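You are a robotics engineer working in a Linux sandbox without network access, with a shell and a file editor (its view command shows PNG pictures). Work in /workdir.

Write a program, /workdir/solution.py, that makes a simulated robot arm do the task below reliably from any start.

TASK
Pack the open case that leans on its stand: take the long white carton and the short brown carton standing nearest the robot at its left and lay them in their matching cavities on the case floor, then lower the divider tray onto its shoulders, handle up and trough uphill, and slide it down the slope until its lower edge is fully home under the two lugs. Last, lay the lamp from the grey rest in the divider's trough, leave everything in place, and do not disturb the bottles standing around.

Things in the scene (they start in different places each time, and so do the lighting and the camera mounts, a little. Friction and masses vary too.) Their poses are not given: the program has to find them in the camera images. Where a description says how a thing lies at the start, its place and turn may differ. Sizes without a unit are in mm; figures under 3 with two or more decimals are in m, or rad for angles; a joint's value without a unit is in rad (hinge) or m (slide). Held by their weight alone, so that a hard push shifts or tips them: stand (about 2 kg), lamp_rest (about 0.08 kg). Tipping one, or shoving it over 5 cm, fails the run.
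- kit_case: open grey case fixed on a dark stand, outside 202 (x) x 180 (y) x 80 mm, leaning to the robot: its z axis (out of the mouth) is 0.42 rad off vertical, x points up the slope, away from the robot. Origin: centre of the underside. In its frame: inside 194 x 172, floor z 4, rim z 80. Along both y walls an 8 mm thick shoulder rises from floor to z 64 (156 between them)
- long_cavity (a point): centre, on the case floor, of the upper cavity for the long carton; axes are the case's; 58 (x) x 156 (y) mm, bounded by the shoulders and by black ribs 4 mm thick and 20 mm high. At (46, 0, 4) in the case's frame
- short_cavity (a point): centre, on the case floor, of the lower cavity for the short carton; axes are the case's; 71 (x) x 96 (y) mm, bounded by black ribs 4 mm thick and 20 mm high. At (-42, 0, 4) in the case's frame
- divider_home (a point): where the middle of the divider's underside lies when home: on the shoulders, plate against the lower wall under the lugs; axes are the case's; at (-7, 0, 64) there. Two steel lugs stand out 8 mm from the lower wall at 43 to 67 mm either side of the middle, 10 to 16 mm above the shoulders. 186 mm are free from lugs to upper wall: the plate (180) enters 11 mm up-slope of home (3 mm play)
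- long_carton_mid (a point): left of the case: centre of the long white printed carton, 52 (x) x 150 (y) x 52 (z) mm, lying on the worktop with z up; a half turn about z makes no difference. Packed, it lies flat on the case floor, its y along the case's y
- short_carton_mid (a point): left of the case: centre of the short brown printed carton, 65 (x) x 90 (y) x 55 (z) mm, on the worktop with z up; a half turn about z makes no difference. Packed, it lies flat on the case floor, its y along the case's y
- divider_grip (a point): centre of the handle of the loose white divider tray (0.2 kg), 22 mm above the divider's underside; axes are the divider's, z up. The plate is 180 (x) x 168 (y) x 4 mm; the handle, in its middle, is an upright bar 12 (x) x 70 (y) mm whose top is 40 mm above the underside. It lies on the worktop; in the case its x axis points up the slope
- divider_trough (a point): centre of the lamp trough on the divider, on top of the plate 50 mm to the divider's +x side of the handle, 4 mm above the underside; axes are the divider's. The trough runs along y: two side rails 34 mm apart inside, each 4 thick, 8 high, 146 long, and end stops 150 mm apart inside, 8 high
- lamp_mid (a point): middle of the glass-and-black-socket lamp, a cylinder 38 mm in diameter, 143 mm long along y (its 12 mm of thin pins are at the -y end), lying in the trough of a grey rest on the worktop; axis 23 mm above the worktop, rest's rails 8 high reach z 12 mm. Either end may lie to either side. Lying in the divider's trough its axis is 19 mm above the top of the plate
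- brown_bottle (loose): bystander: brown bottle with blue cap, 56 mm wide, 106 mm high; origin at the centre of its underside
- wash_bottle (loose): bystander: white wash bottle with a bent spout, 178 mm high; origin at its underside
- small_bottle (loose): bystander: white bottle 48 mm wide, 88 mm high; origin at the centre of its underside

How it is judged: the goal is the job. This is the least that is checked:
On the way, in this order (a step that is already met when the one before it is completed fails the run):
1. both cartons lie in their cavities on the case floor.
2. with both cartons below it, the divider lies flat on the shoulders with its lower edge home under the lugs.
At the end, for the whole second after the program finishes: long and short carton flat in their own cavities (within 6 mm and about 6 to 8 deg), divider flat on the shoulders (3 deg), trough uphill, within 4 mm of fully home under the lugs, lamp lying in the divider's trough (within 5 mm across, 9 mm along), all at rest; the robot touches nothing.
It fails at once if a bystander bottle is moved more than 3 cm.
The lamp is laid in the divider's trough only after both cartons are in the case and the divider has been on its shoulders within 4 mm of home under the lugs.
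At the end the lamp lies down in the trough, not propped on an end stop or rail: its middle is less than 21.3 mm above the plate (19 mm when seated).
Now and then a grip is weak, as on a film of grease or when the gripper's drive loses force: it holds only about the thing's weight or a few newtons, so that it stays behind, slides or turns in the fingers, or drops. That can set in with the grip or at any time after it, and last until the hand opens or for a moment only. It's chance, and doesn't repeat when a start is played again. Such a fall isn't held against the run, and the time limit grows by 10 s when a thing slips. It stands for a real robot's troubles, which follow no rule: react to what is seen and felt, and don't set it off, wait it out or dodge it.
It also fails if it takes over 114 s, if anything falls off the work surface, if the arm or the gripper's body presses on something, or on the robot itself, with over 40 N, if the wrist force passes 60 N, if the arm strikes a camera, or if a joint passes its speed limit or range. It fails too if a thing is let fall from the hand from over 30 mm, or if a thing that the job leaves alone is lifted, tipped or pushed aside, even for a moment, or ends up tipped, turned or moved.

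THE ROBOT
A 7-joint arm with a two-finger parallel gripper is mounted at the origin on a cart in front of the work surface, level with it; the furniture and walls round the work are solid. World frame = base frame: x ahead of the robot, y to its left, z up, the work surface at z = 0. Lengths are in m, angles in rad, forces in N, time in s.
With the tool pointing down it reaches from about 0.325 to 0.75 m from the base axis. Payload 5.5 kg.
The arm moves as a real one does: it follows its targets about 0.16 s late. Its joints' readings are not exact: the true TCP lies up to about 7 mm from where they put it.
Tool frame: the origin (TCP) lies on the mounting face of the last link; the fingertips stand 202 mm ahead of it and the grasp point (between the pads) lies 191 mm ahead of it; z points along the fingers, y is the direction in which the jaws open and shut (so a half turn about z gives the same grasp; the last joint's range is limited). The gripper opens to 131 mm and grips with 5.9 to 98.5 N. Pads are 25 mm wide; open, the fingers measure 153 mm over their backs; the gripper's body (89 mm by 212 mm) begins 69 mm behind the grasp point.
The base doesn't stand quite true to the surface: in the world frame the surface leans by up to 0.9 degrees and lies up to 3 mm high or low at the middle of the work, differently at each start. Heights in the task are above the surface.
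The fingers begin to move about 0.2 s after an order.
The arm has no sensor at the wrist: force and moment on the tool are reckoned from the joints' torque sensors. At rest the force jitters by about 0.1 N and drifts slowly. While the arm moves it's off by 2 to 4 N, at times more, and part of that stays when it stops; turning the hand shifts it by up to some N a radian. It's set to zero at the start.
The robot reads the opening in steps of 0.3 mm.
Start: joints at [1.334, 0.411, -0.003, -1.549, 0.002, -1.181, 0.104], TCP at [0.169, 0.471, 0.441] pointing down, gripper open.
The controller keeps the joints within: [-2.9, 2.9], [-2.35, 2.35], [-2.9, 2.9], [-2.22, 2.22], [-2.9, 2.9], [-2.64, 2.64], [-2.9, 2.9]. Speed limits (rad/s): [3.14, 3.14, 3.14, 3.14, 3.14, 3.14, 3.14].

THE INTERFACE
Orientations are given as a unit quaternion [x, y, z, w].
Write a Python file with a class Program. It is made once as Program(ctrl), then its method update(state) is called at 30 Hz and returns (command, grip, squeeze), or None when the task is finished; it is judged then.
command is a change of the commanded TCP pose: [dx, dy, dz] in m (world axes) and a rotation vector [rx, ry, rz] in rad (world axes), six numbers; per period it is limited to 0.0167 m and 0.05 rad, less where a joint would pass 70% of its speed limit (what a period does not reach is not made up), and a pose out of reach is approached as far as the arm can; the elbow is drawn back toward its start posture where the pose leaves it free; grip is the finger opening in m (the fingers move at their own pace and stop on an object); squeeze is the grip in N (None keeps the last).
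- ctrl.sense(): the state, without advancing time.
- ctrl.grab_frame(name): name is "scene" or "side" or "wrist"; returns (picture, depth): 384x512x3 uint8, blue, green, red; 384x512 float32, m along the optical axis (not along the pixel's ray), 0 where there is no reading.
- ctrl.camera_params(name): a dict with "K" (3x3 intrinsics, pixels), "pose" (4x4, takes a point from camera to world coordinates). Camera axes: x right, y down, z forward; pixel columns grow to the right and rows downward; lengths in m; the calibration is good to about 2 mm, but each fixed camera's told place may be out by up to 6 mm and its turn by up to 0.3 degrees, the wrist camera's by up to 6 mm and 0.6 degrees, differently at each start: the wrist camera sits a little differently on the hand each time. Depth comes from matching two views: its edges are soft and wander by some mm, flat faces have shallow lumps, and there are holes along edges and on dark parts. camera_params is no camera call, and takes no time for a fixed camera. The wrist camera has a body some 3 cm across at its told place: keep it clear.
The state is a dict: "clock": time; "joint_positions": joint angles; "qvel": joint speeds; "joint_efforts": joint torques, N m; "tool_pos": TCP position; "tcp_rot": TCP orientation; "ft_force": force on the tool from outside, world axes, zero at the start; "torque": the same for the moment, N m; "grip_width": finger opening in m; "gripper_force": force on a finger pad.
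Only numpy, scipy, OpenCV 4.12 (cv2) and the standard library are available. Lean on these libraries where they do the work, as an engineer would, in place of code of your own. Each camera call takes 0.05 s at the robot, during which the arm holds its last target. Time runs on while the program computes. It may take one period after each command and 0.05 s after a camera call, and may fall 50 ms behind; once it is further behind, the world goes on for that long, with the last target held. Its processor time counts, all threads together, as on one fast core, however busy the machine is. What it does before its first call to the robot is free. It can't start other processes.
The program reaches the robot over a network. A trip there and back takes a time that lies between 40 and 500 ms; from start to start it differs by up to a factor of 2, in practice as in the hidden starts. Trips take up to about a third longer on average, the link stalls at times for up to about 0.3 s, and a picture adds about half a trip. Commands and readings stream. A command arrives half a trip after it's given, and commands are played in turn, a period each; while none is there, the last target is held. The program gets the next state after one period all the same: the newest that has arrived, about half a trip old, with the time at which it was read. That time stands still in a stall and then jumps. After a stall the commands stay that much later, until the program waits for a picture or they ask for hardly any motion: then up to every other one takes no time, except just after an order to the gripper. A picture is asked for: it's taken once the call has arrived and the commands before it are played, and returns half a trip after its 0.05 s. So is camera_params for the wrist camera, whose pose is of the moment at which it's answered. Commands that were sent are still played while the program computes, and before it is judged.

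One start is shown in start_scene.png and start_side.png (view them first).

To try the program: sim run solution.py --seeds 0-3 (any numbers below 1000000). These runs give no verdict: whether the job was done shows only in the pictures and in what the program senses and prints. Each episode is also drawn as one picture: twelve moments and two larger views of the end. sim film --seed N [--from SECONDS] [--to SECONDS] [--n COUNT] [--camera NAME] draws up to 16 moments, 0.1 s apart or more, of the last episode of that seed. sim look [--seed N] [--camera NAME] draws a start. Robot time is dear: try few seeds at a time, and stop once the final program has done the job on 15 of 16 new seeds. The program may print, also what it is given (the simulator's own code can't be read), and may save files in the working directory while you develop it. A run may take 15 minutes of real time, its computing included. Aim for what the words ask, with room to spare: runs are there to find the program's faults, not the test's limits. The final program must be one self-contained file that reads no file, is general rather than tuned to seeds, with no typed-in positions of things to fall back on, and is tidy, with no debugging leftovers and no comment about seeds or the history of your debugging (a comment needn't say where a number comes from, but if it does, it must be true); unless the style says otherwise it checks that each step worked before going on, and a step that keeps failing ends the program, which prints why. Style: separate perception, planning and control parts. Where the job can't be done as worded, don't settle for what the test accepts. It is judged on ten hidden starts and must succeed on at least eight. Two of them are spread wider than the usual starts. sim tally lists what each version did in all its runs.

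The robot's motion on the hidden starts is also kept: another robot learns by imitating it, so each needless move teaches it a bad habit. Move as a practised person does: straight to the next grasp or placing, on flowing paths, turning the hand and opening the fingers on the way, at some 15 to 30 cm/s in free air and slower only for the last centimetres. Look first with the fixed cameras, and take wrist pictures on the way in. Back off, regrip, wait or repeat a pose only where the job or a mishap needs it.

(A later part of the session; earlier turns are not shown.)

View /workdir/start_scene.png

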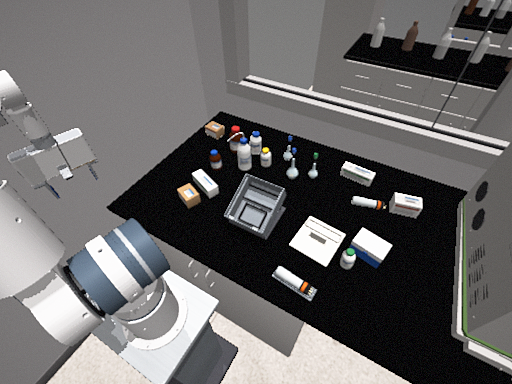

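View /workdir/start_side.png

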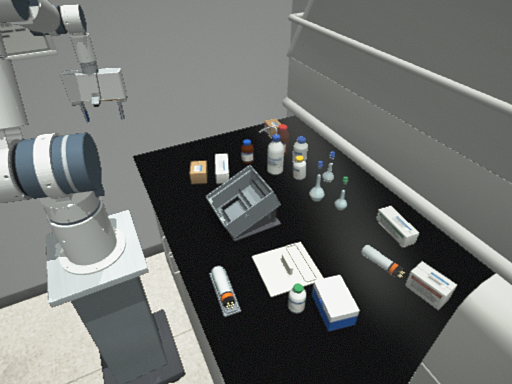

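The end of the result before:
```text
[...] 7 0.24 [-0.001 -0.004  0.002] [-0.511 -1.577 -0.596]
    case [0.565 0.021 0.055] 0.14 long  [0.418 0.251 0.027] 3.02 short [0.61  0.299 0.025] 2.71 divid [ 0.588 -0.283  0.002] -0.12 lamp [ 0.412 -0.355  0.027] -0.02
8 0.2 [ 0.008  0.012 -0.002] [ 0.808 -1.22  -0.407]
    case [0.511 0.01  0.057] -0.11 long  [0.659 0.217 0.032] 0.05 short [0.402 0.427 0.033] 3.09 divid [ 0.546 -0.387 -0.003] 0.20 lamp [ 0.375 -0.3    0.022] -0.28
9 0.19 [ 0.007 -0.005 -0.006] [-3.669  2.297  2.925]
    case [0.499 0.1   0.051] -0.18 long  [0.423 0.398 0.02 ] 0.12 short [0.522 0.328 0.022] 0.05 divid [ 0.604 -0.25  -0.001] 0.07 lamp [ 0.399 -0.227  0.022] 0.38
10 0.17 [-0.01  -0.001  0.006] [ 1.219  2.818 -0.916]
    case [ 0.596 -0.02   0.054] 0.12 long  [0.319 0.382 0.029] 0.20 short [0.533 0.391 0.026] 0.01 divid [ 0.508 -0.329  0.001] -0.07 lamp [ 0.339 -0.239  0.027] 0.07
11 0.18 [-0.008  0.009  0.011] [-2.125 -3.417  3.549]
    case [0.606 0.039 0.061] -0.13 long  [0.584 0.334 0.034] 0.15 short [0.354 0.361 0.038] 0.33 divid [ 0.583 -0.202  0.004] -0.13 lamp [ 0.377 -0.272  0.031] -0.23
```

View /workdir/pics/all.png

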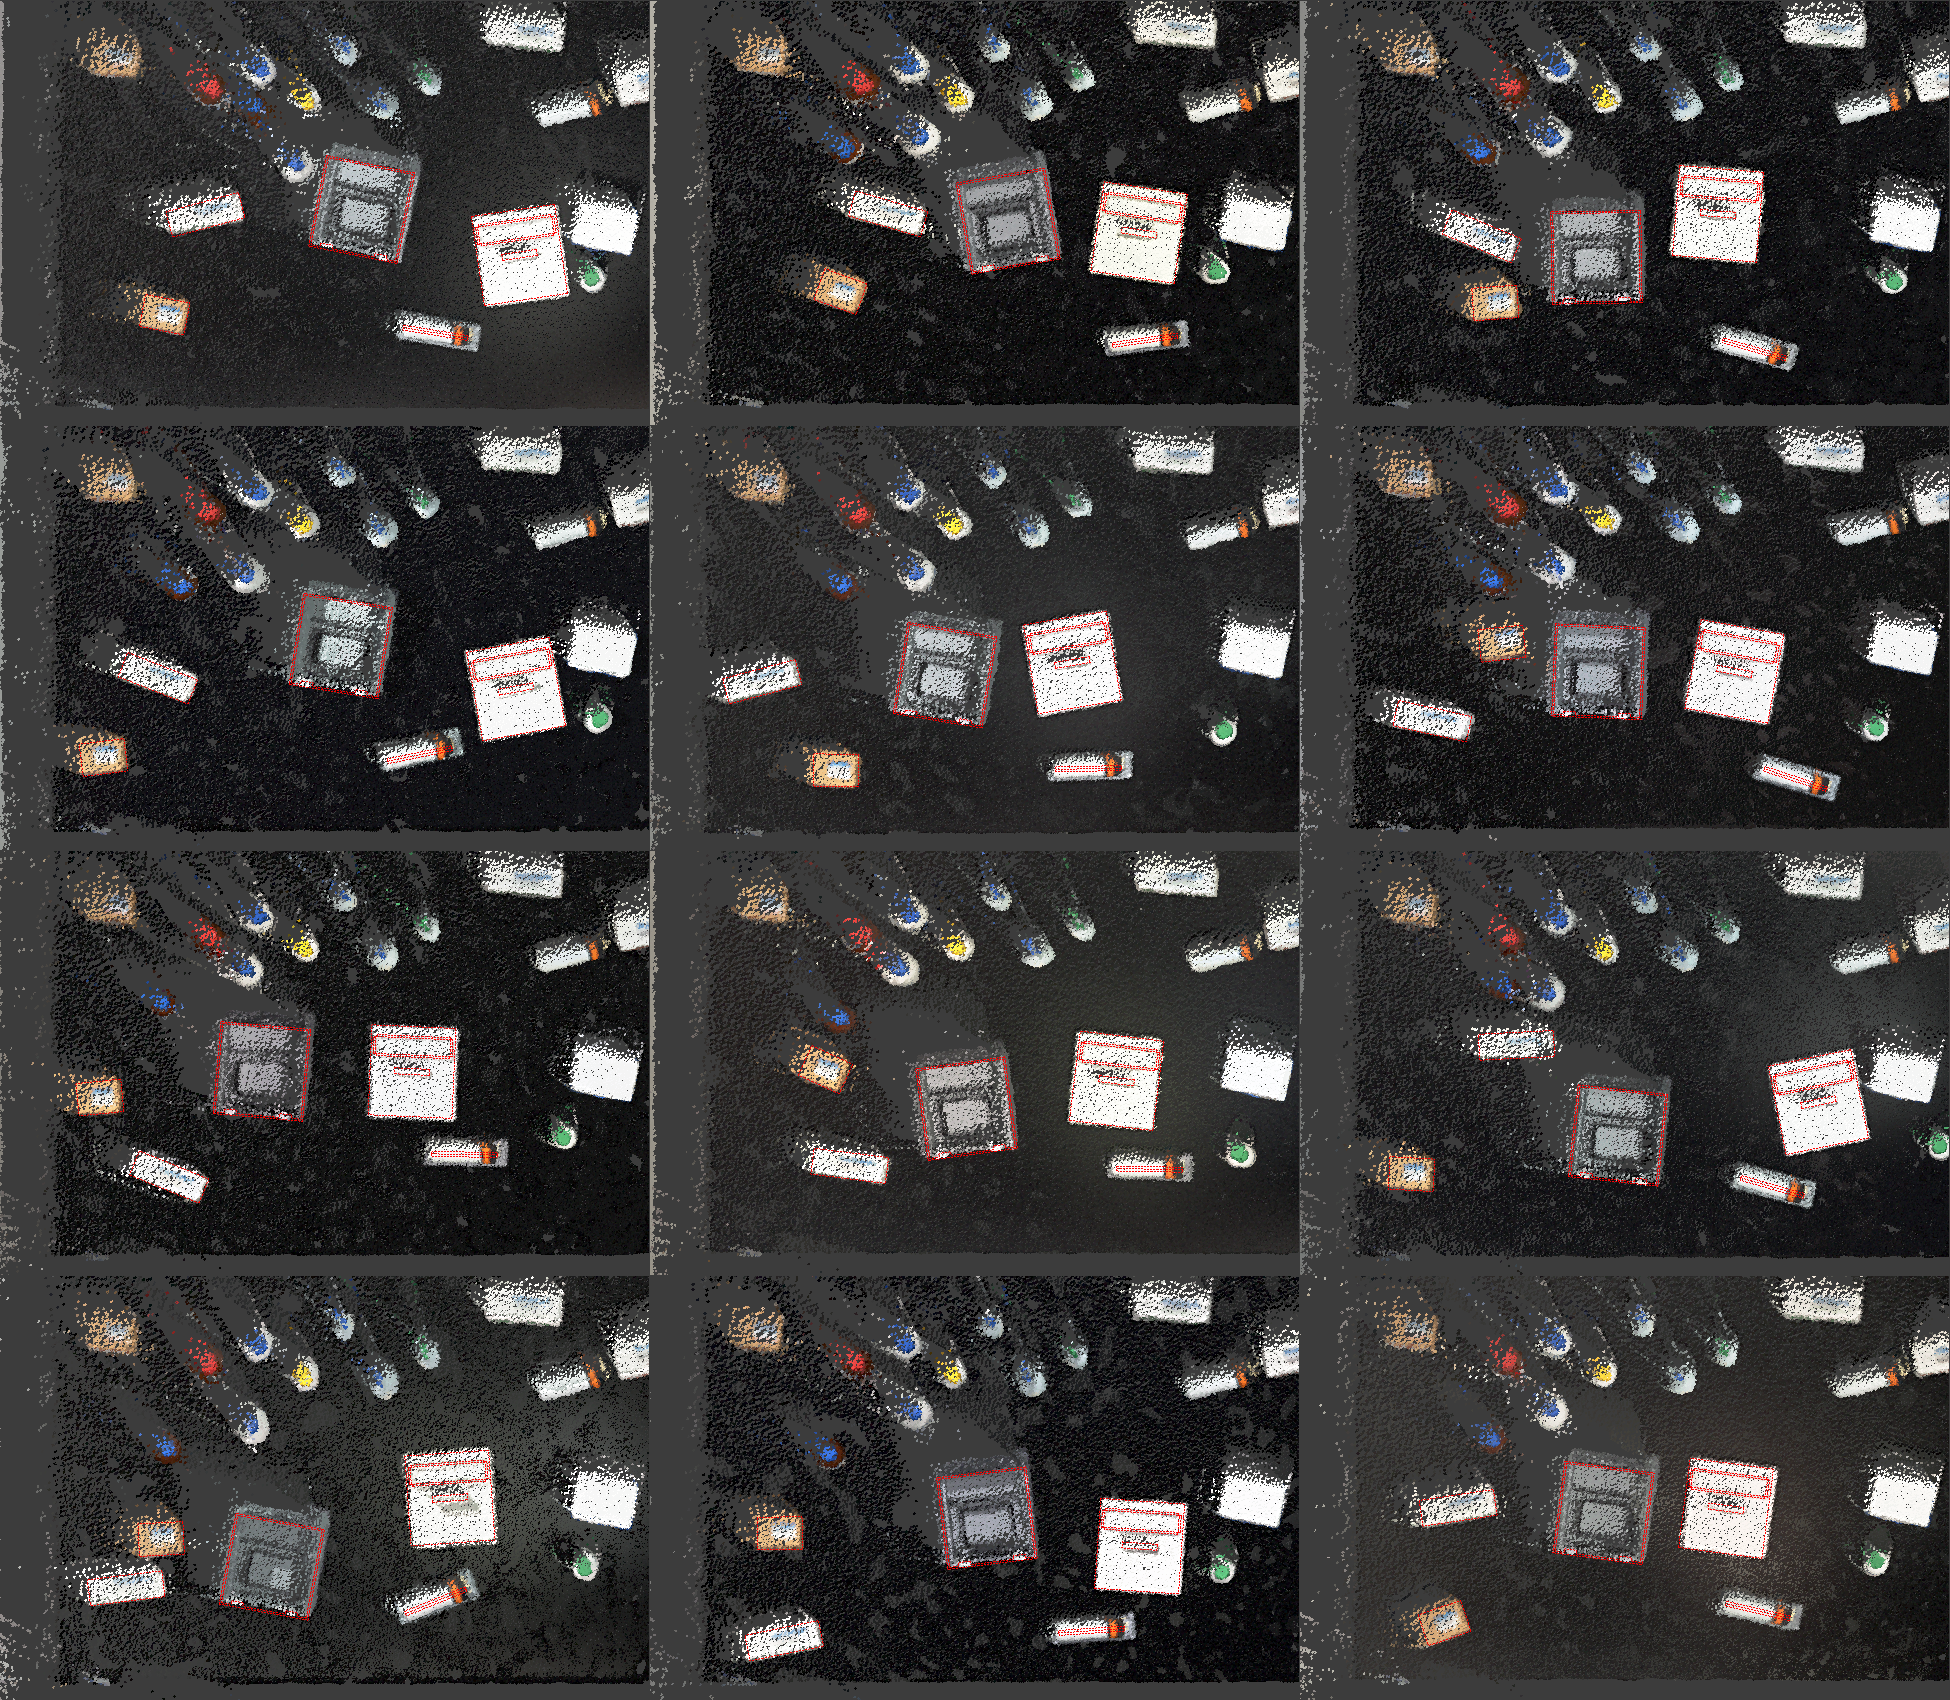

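```bash
cd /workdir; cat > dev/t2.py <<'E'
import pickle,time,sys
exec(open('parts/1_model.py').read()+open('parts/2_perc.py').read())
np.set_printoptions(precision=1,suppress=True,linewidth=170)
S={'case':CASE,'long carton':LONG_CARTON,'short carton':SHORT_CARTON,'divider':DIVIDER,'lamp':LAMP}
poses=pickle.load(open('data/poses.pkl','rb'))[0]
log,pics=pickle.load(open('data/ex0.pkl','rb'))
N={'short':['short carton'],'long':['long carton','short carton'],'case13':['case'],'case5':['case'],'div':['divider'],'lamp':['lamp']}
out=[];off=None
for tag,n,im,dp,p,st,st2 in pics:
    if n!='wrist' or tag=='start':continue
    H=shift(*st['tool_pos']);H[:3,:3]=Rotation.from_quat(st['tcp_rot']).as_matrix();H=H@shift(z=.191)
    M=inv(H)@p['pose']
    o=camera_offset(View(im,dp,p['K'],M).points,st['grip_width']); print(tag,o*1000)
    if off is None: off=o
    v=View(im,dp,p['K'],H@shift(*-off)@M)
    hp=apply(inv(H),v.points); v.keep(~((hp[:,2]<0.02)))
    wt=fit_worktop(v.points);print('  table',wt*1000)
    big=cv2.resize(im[:270],None,fx=4,fy=4,interpolation=cv2.INTER_CUBIC)
    for name in N[tag]:
        s=S[name];t=time.process_time()
        sel=height_over(wt,v.points)>(0.002 if name=='divider' else 0.017)
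        if name=='divider': sel&=is_white(v.colours)
        P0=fit_pose(s,poses[name],[v],v.points[sel],FINE)
        P=fit_pose(s,poses[name],[v],v.points[sel],FINE,contour=True);t=time.process_time()-t
        for q in (poses[name],P0,P): print('  ',name,q[:3,3]*1000,Rotation.from_matrix(q[:3,:3]).as_euler('ZYX')*1000,round(agreement(s,q,v),2),'h',round(height_over(wt,q[:3,3])*1000,1))
        e,u,r=match_outline(s,P,v,0.002);print('   t',round(t,3),'edges',len(r),np.percentile(r*1e4,[10,50,90]))
        b=v.behind(apply(P,s.skin[s.facing(apply(inv(P),v.eye))]));b=b[abs(b)<.003];print('   depth',b.mean()*1e3,b.std()*1e3)
        for pts,col in((e,(0,0,255)),(e+u*r[:,None],(0,255,0))):
            c,rw,_=v.project(apply(P,pts))
            for a,b in zip(c,rw): cv2.circle(big,(int(a*4+2),int(b*4+2)),1,col,-1)
        if name=='lamp' or tag=='div':
            pass
    if tag=='div':
        P=fit_pose(LAMP,poses['lamp'],[v],v.points[height_over(wt,v.points)>.017],FINE,contour=True)
        print('lamp',P[:3,3]*1000,np.percentile(apply(inv(P),v.points[is_orange(v.colours)])[:,1],[2,50,98])*1000)
    out.append(big[300:,500:1500])
cv2.imwrite('pics/a.png',np.vstack([np.hstack(out[i:i+2]) for i in (0,2,4)]))
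E
OMP_NUM_THREADS=1 python3 dev/t2.py
cat > dev/t3.py <<'E'
import pickle,time,sys
exec(open('parts/1_model.py').read())
np.set_printoptions(precision=2,suppress=True,linewidth=170)
AX=np.array([Z,Y,Z,-Y,Z,-Y,Z]);
LINK=np.array([[0,0,.3554],[0,.1194,0],[0,0,.4363],[0,-.0977,0],[0,0,.3494],[0,-.0742,0],[0,0,.1821]])
LIM=np.array([2.9,2.35,2.9,2.22,2.9,2.64,2.9]);Q0=np.array([1.334,0.411,-0.003,-1.549,0.002,-1.181,0.104])
def fk(q):
    T=np.eye(4);ax=[];o=[]
    for a,l,x in zip(AX,LINK,q):
        ax.append(T[:3,:3]@a);o.append(T[:3,3]);T=T@turn(a*x)@shift(*l)
    T=T@turn(np.pi*Z);ax=np.array(ax)
    return T,np.vstack([np.cross(ax,T[:3,3]-np.array(o)).T,ax.T])
log,pics=pickle.load(open('data/ex0.pkl','rb'))
for l in log[::100]: print((fk(l[0]['joint_positions'])[0][:3,3]-l[0]['tool_pos'])*1000)
def ik(T,q,w=np.ones(7),lim=LIM):
    q=q.copy()
    for i in range(100):
        P,J=fk(q);e=np.r_[T[:3,3]-P[:3,3],rotation_between(P,T)]
        Ji=J.T@np.linalg.inv(J@J.T+1e-4*np.eye(6))
        d=Ji@e+(np.eye(7)-Ji@J)@((Q0-q)*w)*.2
        q=np.clip(q+d*min(1,.3/abs(d).max()),-lim,lim)
    return q,np.linalg.norm(e[:3])*1000
for tag,n,im,dp,p,st,st2 in pics:
    if n=='wrist': print(tag,st['joint_positions'],ik(fk(st['joint_positions'])[0],Q0))
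G=frame([0,0,0],X,-Z);print(G)
for k,P in enumerate(pickle.load(open('data/poses.pkl','rb'))):
    print(k,P['case'][:3,3])
    for nm,H in dict(short=P['case']@shift(-.042,0,.046)@G,div=P['case']@shift(-.007,0,.089)@G,lamp=P['lamp']@G).items():
        print('   ',nm,*ik(H@shift(z=-.191),Q0,lim=LIM+.5))
E
python3 dev/t3.py
```

View /workdir/pics/a.png

```text
short [-2.2  1.9 -0.9]
  table [-9.2 15.3  7. ]
   short carton [420.5 320.7  36.4] [2947.8    0.     0. ] 0.78 h 28.4
   short carton [422.4 329.3  35.8] [2929.6  -11.8  -11.3] 0.87 h 27.6
   short carton [424.8 330.1  35.9] [2944.   -10.8  -10.9] 0.9 h 27.7
   t 0.061 edges 91 [ 0.   7.5 10. ]
   depth 0.13088637289475158 0.9284650865602574
long [-1.9  1.7 -0.9]
  table [-7.7 12.7  9.4]
   long carton [620.5 239.1  34.3] [262.4   0.    0. ] 0.74 h 26.7
   long carton [620.5 239.1  33.7] [262.4   3.6  11.2] 0.75 h 26.1
   long carton [625.6 252.   34. ] [186.2   3.2   4.2] 0.88 h 26.3
   t 0.054 edges 110 [ 0.  10.  17.5]
   depth 0.25741244593394513 0.8599505438654294
   short carton [420.5 320.7  36.4] [2947.8    0.     0. ] 0.82 h 26.3
   short carton [422.7 320.3  37.8] [2950.3   -8.7   -9.9] 0.82 h 27.6
   short carton [425.2 331.1  38.1] [2952.     6.1   -3.7] 0.91 h 27.9
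   t 0.053 edges 142 [ 2.5  5.  10. ]
   depth 0.5128972092065328 1.0072936795842433
case13 [-2.   1.3 -1.5]
  table [-3.7 14.   8.4]
   case [662.8 -79.8  56.9] [-193.9 -420.     0. ] 0.76 h 52.1
   case [665.4 -80.1  57.8] [-198.8 -412.8   15.1] 0.82 h 53.0
   case [664.8 -79.9  58. ] [-198.3 -411.6    5.3] 0.81 h 53.2
   t 0.091 edges 472 [-10.   0.  10.]
   depth 0.44813057186868965 1.3397664973545145
case5 [-1.6  0.9 -1.8]
  table [-5.1 12.8  8.6]
   case [662.8 -79.8  56.9] [-193.9 -420.     0. ] 0.8 h 52.7
   case [665.7 -80.3  57.1] [-197.5 -412.9   12.2] 0.88 h 52.9
   case [665.7 -79.5  57. ] [-196.2 -410.7   14.1] 0.87 h 52.7
   t 0.09 edges 387 [-10.   -2.5   7.5]
   depth 0.17838047364774234 1.238817528407783
div [-1.9  1.7 -1.1]
  table [-2.   5.5  5.5]
   divider [ 540.1 -388.9    0.4] [144.4   0.    0. ] 0.85 h -1.8
   divider [ 548.1 -390.2    1.7] [146.2   1.5   8.6] 0.92 h -0.6
   divider [ 547.5 -388.2    2.8] [148.2  -3.   -8.7] 0.85 h 0.6
   t 0.091 edges 208 [ 0.  5. 10.]
   depth 0.9195051555032719 1.0874099086473417
lamp [ 393.9 -224.8   23.7] [-46.6 -40.4 -33.7]
lamp [-0.8  1.3 -9.2]
  table [-2.2  8.7  6.6]
   lamp [ 383.3 -227.    28.8] [-160.1    0.     0. ] 0.27 h 25.1
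   lamp [ 392.7 -228.3   24.6] [-158.2 -100.3   41.1] 0.95 h 20.9
   lamp [ 393.7 -221.3   24.9] [-155.9 -116.9   40.5] 0.92 h 21.1
   t 0.079 edges 61 [-15. -10.   0.]
   depth 0.11570595429480773 1.1789678059524007
[ 0.    0.   -0.02]
[ 0.01  0.   -0.02]
[-0.    0.   -0.02]
[-0.    0.   -0.02]
[ 0.   -0.   -0.02]
start [ 1.33  0.42 -0.   -1.56  0.   -1.18  0.1 ] (array([ 1.33,  0.42, -0.  , -1.56,  0.  , -1.18,  0.1 ]), np.float64(0.0003745172272916698))
short [ 0.74  0.59 -0.   -1.56  0.01 -0.98 -0.63] (array([ 0.73,  0.58,  0.02, -1.57, -0.  , -0.97, -0.62]), np.float64(0.05182426864277485))
long [ 0.33  0.78  0.24 -1.03 -0.16 -1.35 -1.2 ] (array([ 0.33,  0.78,  0.25, -1.03, -0.16, -1.34, -1.19]), np.float64(0.11363571009065068))
case13 [ 0.14  0.34 -0.16 -1.69 -0.02 -0.7  -1.37] (array([ 0.16,  0.34, -0.19, -1.68, -0.  , -0.71, -1.38]), np.float64(0.1488945520600642))
case5 [ 0.1   0.48 -0.13 -1.71 -0.   -0.54 -1.39] (array([ 0.04,  0.45, -0.05, -1.75, -0.08, -0.53, -1.32]), np.float64(0.14712956107094735))
div [-0.64  0.82  0.17 -1.1  -0.12 -1.23 -2.19] (array([-0.65,  0.81,  0.2 , -1.12, -0.15, -1.23, -2.17]), np.float64(0.1466707066833881))
lamp [-0.35  0.5  -0.08 -1.83  0.07 -0.81 -1.91] (array([-0.35,  0.5 , -0.07, -1.84,  0.07, -0.81, -1.9 ]), np.float64(0.1681667961341785))
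[[ 0.  1. -0.  0.]
 [ 1.  0. -0.  0.]
 [ 0.  0. -1.  0.]
 [ 0.  0.  0.  1.]]
0 [ 0.66 -0.08  0.06]
    short [ 0.05  0.64 -0.05 -1.99 -0.49 -0.11 -0.89] 0.1310294408060874
    div [ 0.01  0.55  0.01 -1.89 -0.3  -0.31 -1.1 ] 0.14030709752651715
    lamp [-0.5   0.62  0.11 -2.01 -0.13 -0.52 -1.71] 0.16638867085951844
1 [ 0.64 -0.06  0.05]
    short [-0.39  0.52  0.34 -2.18 -0.69 -0.07 -1.19] 0.24066312972047
    div [-0.34  0.44  0.33 -2.   -0.13 -0.32 -1.69] 0.2237885579340358
    lamp [-0.79  0.68  0.19 -1.86 -0.21 -0.63 -2.18] 0.17390873412369692
2 [0.57 0.06 0.05]
    short [ 0.49  0.63 -0.28 -2.22 -0.47  0.11 -0.82] 0.15413829797484307
    div [ 0.36  0.44 -0.12 -2.18 -0.43 -0.12 -0.91] 0.14655163262513674
    lamp [-0.61  0.63  0.11 -2.04 -0.14 -0.48 -1.68] 0.17290093553383218
3 [ 0.64 -0.04  0.06]
    short [ 0.19  0.63 -0.13 -2.05 -0.49 -0.06 -0.83] 0.12951734327760595
    div [ 0.12  0.52 -0.04 -1.96 -0.32 -0.27 -1.02] 0.13866400108787277
    lamp [-0.49  0.59  0.19 -2.08 -0.23 -0.48 -1.89] 0.17583314379434067
4 [0.58 0.05 0.06]
    short [ 0.61  0.67 -0.34 -2.12 -0.36 -0.01 -0.67] 0.13294223877462422
    div [ 0.52  0.52 -0.24 -2.07 -0.37 -0.21 -0.73] 0.11737100922201124
    lamp [-0.56  0.58  0.15 -2.08 -0.17 -0.49 -1.88] 0.18145800332190537
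5 [0.59 0.05 0.06]
    short [ 0.46  0.62 -0.25 -2.16 -0.46  0.03 -0.78] 0.13889580500168433
    div [ 0.36  0.46 -0.12 -2.1  -0.38 -0.2  -0.91] 0.13611002477090756
    lamp [-0.75  0.67  0.09 -1.87 -0.1  -0.61 -1.85] 0.1684796807318216
6 [0.64 0.12 0.06]
    short [ 0.58  0.71 -0.23 -1.95 -0.41 -0.15 -0.66] 0.10373455022360953
    div [ 0.51  0.59 -0.15 -1.88 -0.36 -0.32 -0.76] 0.09604542405900275
    lamp [-0.59  0.72  0.16 -1.78 -0.18 -0.65 -1.88] 0.14909516968188094
7 [0.56 0.02 0.06]
    short [ 0.21  0.55 -0.17 -2.3  -0.69  0.17 -0.91] 0.16444118778094116
    div [-0.01  0.34  0.16 -2.25 -0.37 -0.14 -1.23] 0.24362739978812362
    lamp [-0.73  0.74  0.17 -1.71 -0.17 -0.7  -2.02] 0.15443276089944702
8 [0.51 0.01 0.06]
    short [ 0.58  0.61 -0.39 -2.34 -0.35  0.18 -0.81] 0.18945219357004026
    div [ 0.48  0.41 -0.29 -2.29 -0.42 -0.07 -0.82] 0.1619480424306505
    lamp [-0.64  0.68  0.11 -1.9  -0.12 -0.57 -1.74] 0.16147138978493208
9 [0.5  0.1  0.05]
    short [ 0.97  0.72 -0.49 -2.24 -0.18  0.06 -0.57] 0.14998101143905299
    div [ 0.93  0.55 -0.47 -2.2  -0.31 -0.13 -0.52] 0.12848832940043697
    lamp [-0.58  0.61  0.24 -2.04 -0.28 -0.52 -2.1 ] 0.18070675631517372
10 [ 0.6  -0.02  0.05]
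    short [-0.02  0.54 -0.02 -2.26 -0.81  0.11 -0.91] 0.17874342843596586
    div [-0.18  0.37  0.25 -2.16 -0.26 -0.2  -1.41] 0.2420265324169997
    lamp [-0.62  0.56  0.17 -2.14 -0.21 -0.45 -1.93] 0.1933458132009018
11 [0.61 0.04 0.06]
    short [ 0.47  0.65 -0.26 -2.09 -0.42 -0.04 -0.73] 0.12786887226207963
    div [ 0.39  0.51 -0.16 -2.02 -0.36 -0.24 -0.84] 0.12216850515676356
    lamp [-0.58  0.64  0.1  -1.95 -0.11 -0.56 -1.76] 0.16530512319996166
```

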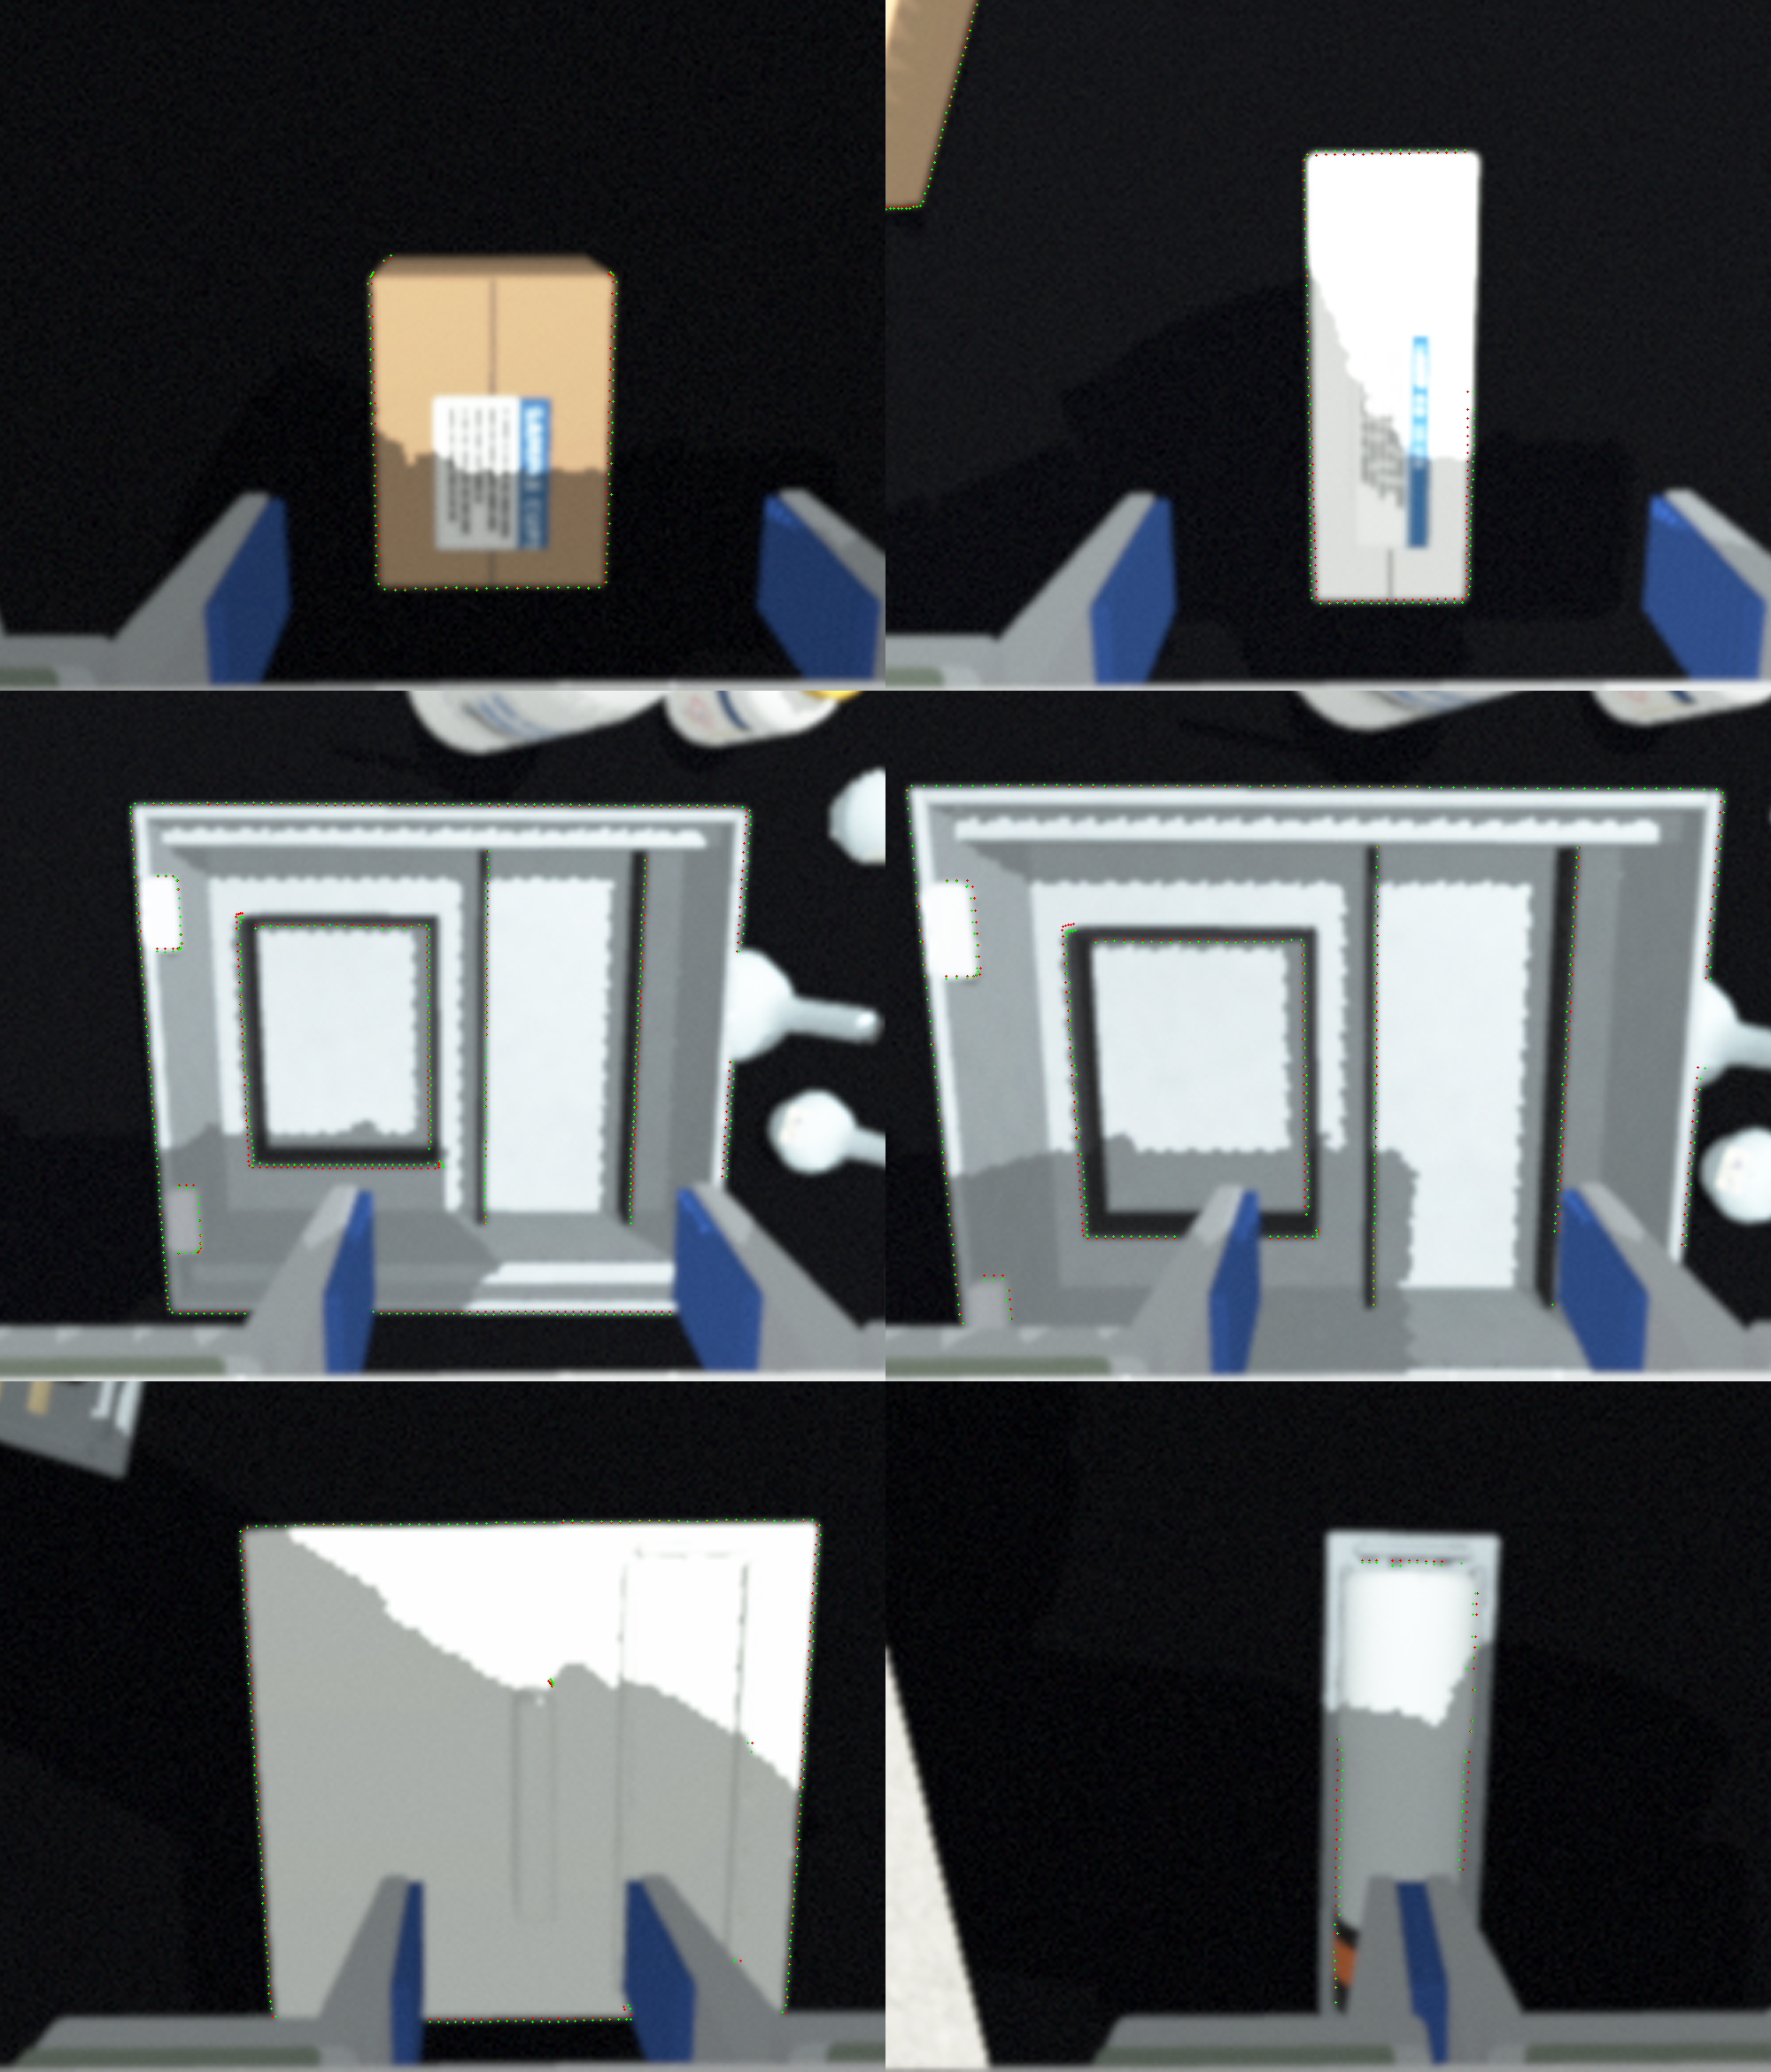

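```bash
cd /workdir; cat > dev/explore2.py <<'E'
import numpy as np, pickle
from scipy.spatial.transform import Rotation as Rot
exec(open('/workdir/dev/explore.py').read().replace('class Program','class Base'))
class Program(Base):
    def sync(s):
        s.pic('x'); st=s.c.sense(); return st
    def run(s):
        C=pickle.load(open('/workdir/data/poses.pkl','rb'))[8]['case']
        Ro=C[:3,:3]; f=lambda *p: C[:3,3]+Ro@np.array(p)
        s.g=0.02
        yield from s.at(f(-.042,0,.08),Ro,0.10,2.5)
        st=s.sync(); s.p=st['tool_pos'].copy(); s.R=Rot.from_quat(st['tcp_rot'])
        def rep(t):
            print(t,np.round((s.st['tool_pos']-s.p)*1000,1),np.round((Rot.from_quat(s.st['tcp_rot'])*s.R.inv()).as_rotvec()*1000,1),np.round(s.st['joint_positions'],2),np.round(s.st['ft_force'],1))
        for p in [(-.007,0,.10),(-.007,0,.075),(-.042,0,.035),(-.06,0,.035)]:
            yield from s.at(f(*p),Ro,0,1.0); rep(p)
            yield from s.wait(15); rep(p)
        yield from s.at(f(.046,0,.04),Ro,0,1.0); rep('up')
        yield from s.at(f(.046,0,.014),Ro,0,.6); rep('low')
        f0=s.st['ft_force']@Ro[:,2]
        for i in range(150):
            d=-Ro[:,2]*0.00012; s.p=s.p+d
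            yield np.r_[d,0,0,0]
            F=s.st['ft_force']@Ro[:,2]-f0
            if i%4==0 or F>2: print(i,round(F,1),np.round(Ro.T@(s.st['tool_pos']-s.p)*1000,2))
            if F>6: break
        for i in range(8):
            yield from s.wait(3); print(round(s.st['ft_force']@Ro[:,2]-f0,1),np.round(Ro.T@(s.st['tool_pos']-s.p)*1000,2))
        pickle.dump((s.log,s.pics),open('/workdir/data/ex1.pkl','wb'))
E
sim run dev/explore2.py --seeds 7-7
```

```text
seed 7: ran (19.42 s)
  peaks (forces smoothed over 0.04 s; joint_speed as a share of its limit): {'wrist_N': 26.41, 'joint_speed': 0.31}
  printed:
    x wrist 2.8167 3.1417 3.3167
    (-0.007, 0, 0.1) [-0.8 -0.1 -0.2] [-0.6  1.9 -0.5] [ 0.62  0.4  -0.41 -2.18  0.03 -0.2  -1.23] [-0.7  1.4  1.2]
    (-0.007, 0, 0.1) [ 0.7  0.7 -0.1] [ 1.4 -1.9  1. ] [ 0.62  0.41 -0.41 -2.17  0.05 -0.2  -1.25] [-0.9  1.   1.6]
    (-0.007, 0, 0.075) [0.1 0.1 0.1] [ 0.2  0.  -0.1] [ 0.56  0.47 -0.37 -2.16  0.13 -0.15 -1.33] [-1.2  0.6  2.4]
    (-0.007, 0, 0.075) [ 0.7  0.4 -0.3] [ 1.4 -1.3  0.2] [ 0.56  0.47 -0.38 -2.16  0.15 -0.15 -1.34] [-0.6  0.1  2.2]
    (-0.042, 0, 0.035) [ 0.4 -0.   0.3] [-0.1 -0.2 -0.5] [ 0.5   0.56 -0.3  -2.21  0.37 -0.   -1.56] [-0.6 -1.1  0.4]
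    (-0.042, 0, 0.035) [0.2 0.1 0. ] [ 0.1 -0.3 -0.1] [ 0.5   0.56 -0.3  -2.21  0.38 -0.   -1.56] [-0.6 -0.9  0.5]
    (-0.06, 0, 0.035) [-0.1 -0.1 -1.1] [-1.5  2.9 -0.2] [ 0.49  0.56 -0.29 -2.22  0.6   0.   -1.79] [-0.8  0.3  0.2]
    (-0.06, 0, 0.035) [ 0.1  0.1 -0. ] [ 0.  -0.1 -0.1] [ 0.49  0.55 -0.29 -2.22  0.6   0.   -1.79] [-0.8  0.7  0.3]
    up [-7.3  3.1 -4. ] [ 0.7 -0.4  4.6] [ 0.51  0.61 -0.42 -1.94  0.47 -0.25 -1.7 ] [ 0.2 -0.2  0.2]
    low [-1.5  0.2  4.6] [ 1.  -1.  -0.8] [ 0.44  0.63 -0.35 -1.93  0.4  -0.21 -1.64] [-0.4 -0.3  1.1]
    0 -0.2 [ 0.41 -0.04  3.69]
    4 0.2 [ 0.14 -0.14  1.14]
    8 0.4 [0.1  0.04 1.04]
    12 0.4 [-0.16  0.17  1.12]
    16 0.5 [-0.4   0.11  1.1 ]
    20 0.2 [-0.46  0.05  1.05]
    24 -0.0 [-0.48 -0.01  1.02]
    28 0.3 [-0.5  -0.02  1.  ]
    32 0.2 [-0.13  0.03  1.54]
    36 0.0 [0.05 0.06 1.8 ]
    40 -0.3 [0.09 0.08 1.87]
    44 -0.2 [0.14 0.08 1.95]
    48 -0.4 [0.19 0.11 2.06]
    52 -0.4 [0.27 0.11 2.17]
    56 -0.5 [0.36 0.14 2.27]
    60 -0.4 [0.45 0.14 2.41]
    64 -0.4 [0.54 0.17 2.58]
    68 -0.2 [0.65 0.18 2.73]
    72 -0.1 [0.76 0.21 2.9 ]
    76 0.0 [0.89 0.22 3.06]
    80 -0.0 [0.46 0.17 2.48]
    84 0.1 [0.25 0.12 2.11]
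    88 -0.2 [0.18 0.11 2.  ]
    92 -0.0 [0.15 0.1  1.95]
    96 -0.1 [0.14 0.11 1.97]
    100 -0.2 [0.13 0.09 1.96]
    104 0.6 [0.13 0.09 1.96]
    105 3.9 [0.14 0.09 2.  ]
    106 5.3 [0.14 0.08 2.1 ]
    107 7.6 [0.14 0.07 2.18]
    13.6 [0.15 0.05 2.09]
    14.3 [ 0.48 -0.07  1.81]
    16.2 [ 0.71 -0.15  1.62]
    18.8 [ 1.   -0.21  1.39]
    20.7 [ 1.28 -0.27  1.15]
    21.3 [ 1.4  -0.3   1.05]
    22.2 [ 1.44 -0.3   1.02]
    22.7 [ 1.48 -0.31  0.99]
seed 7 drawn, picture: /workdir/pics/film_14_7.png
1 run
```

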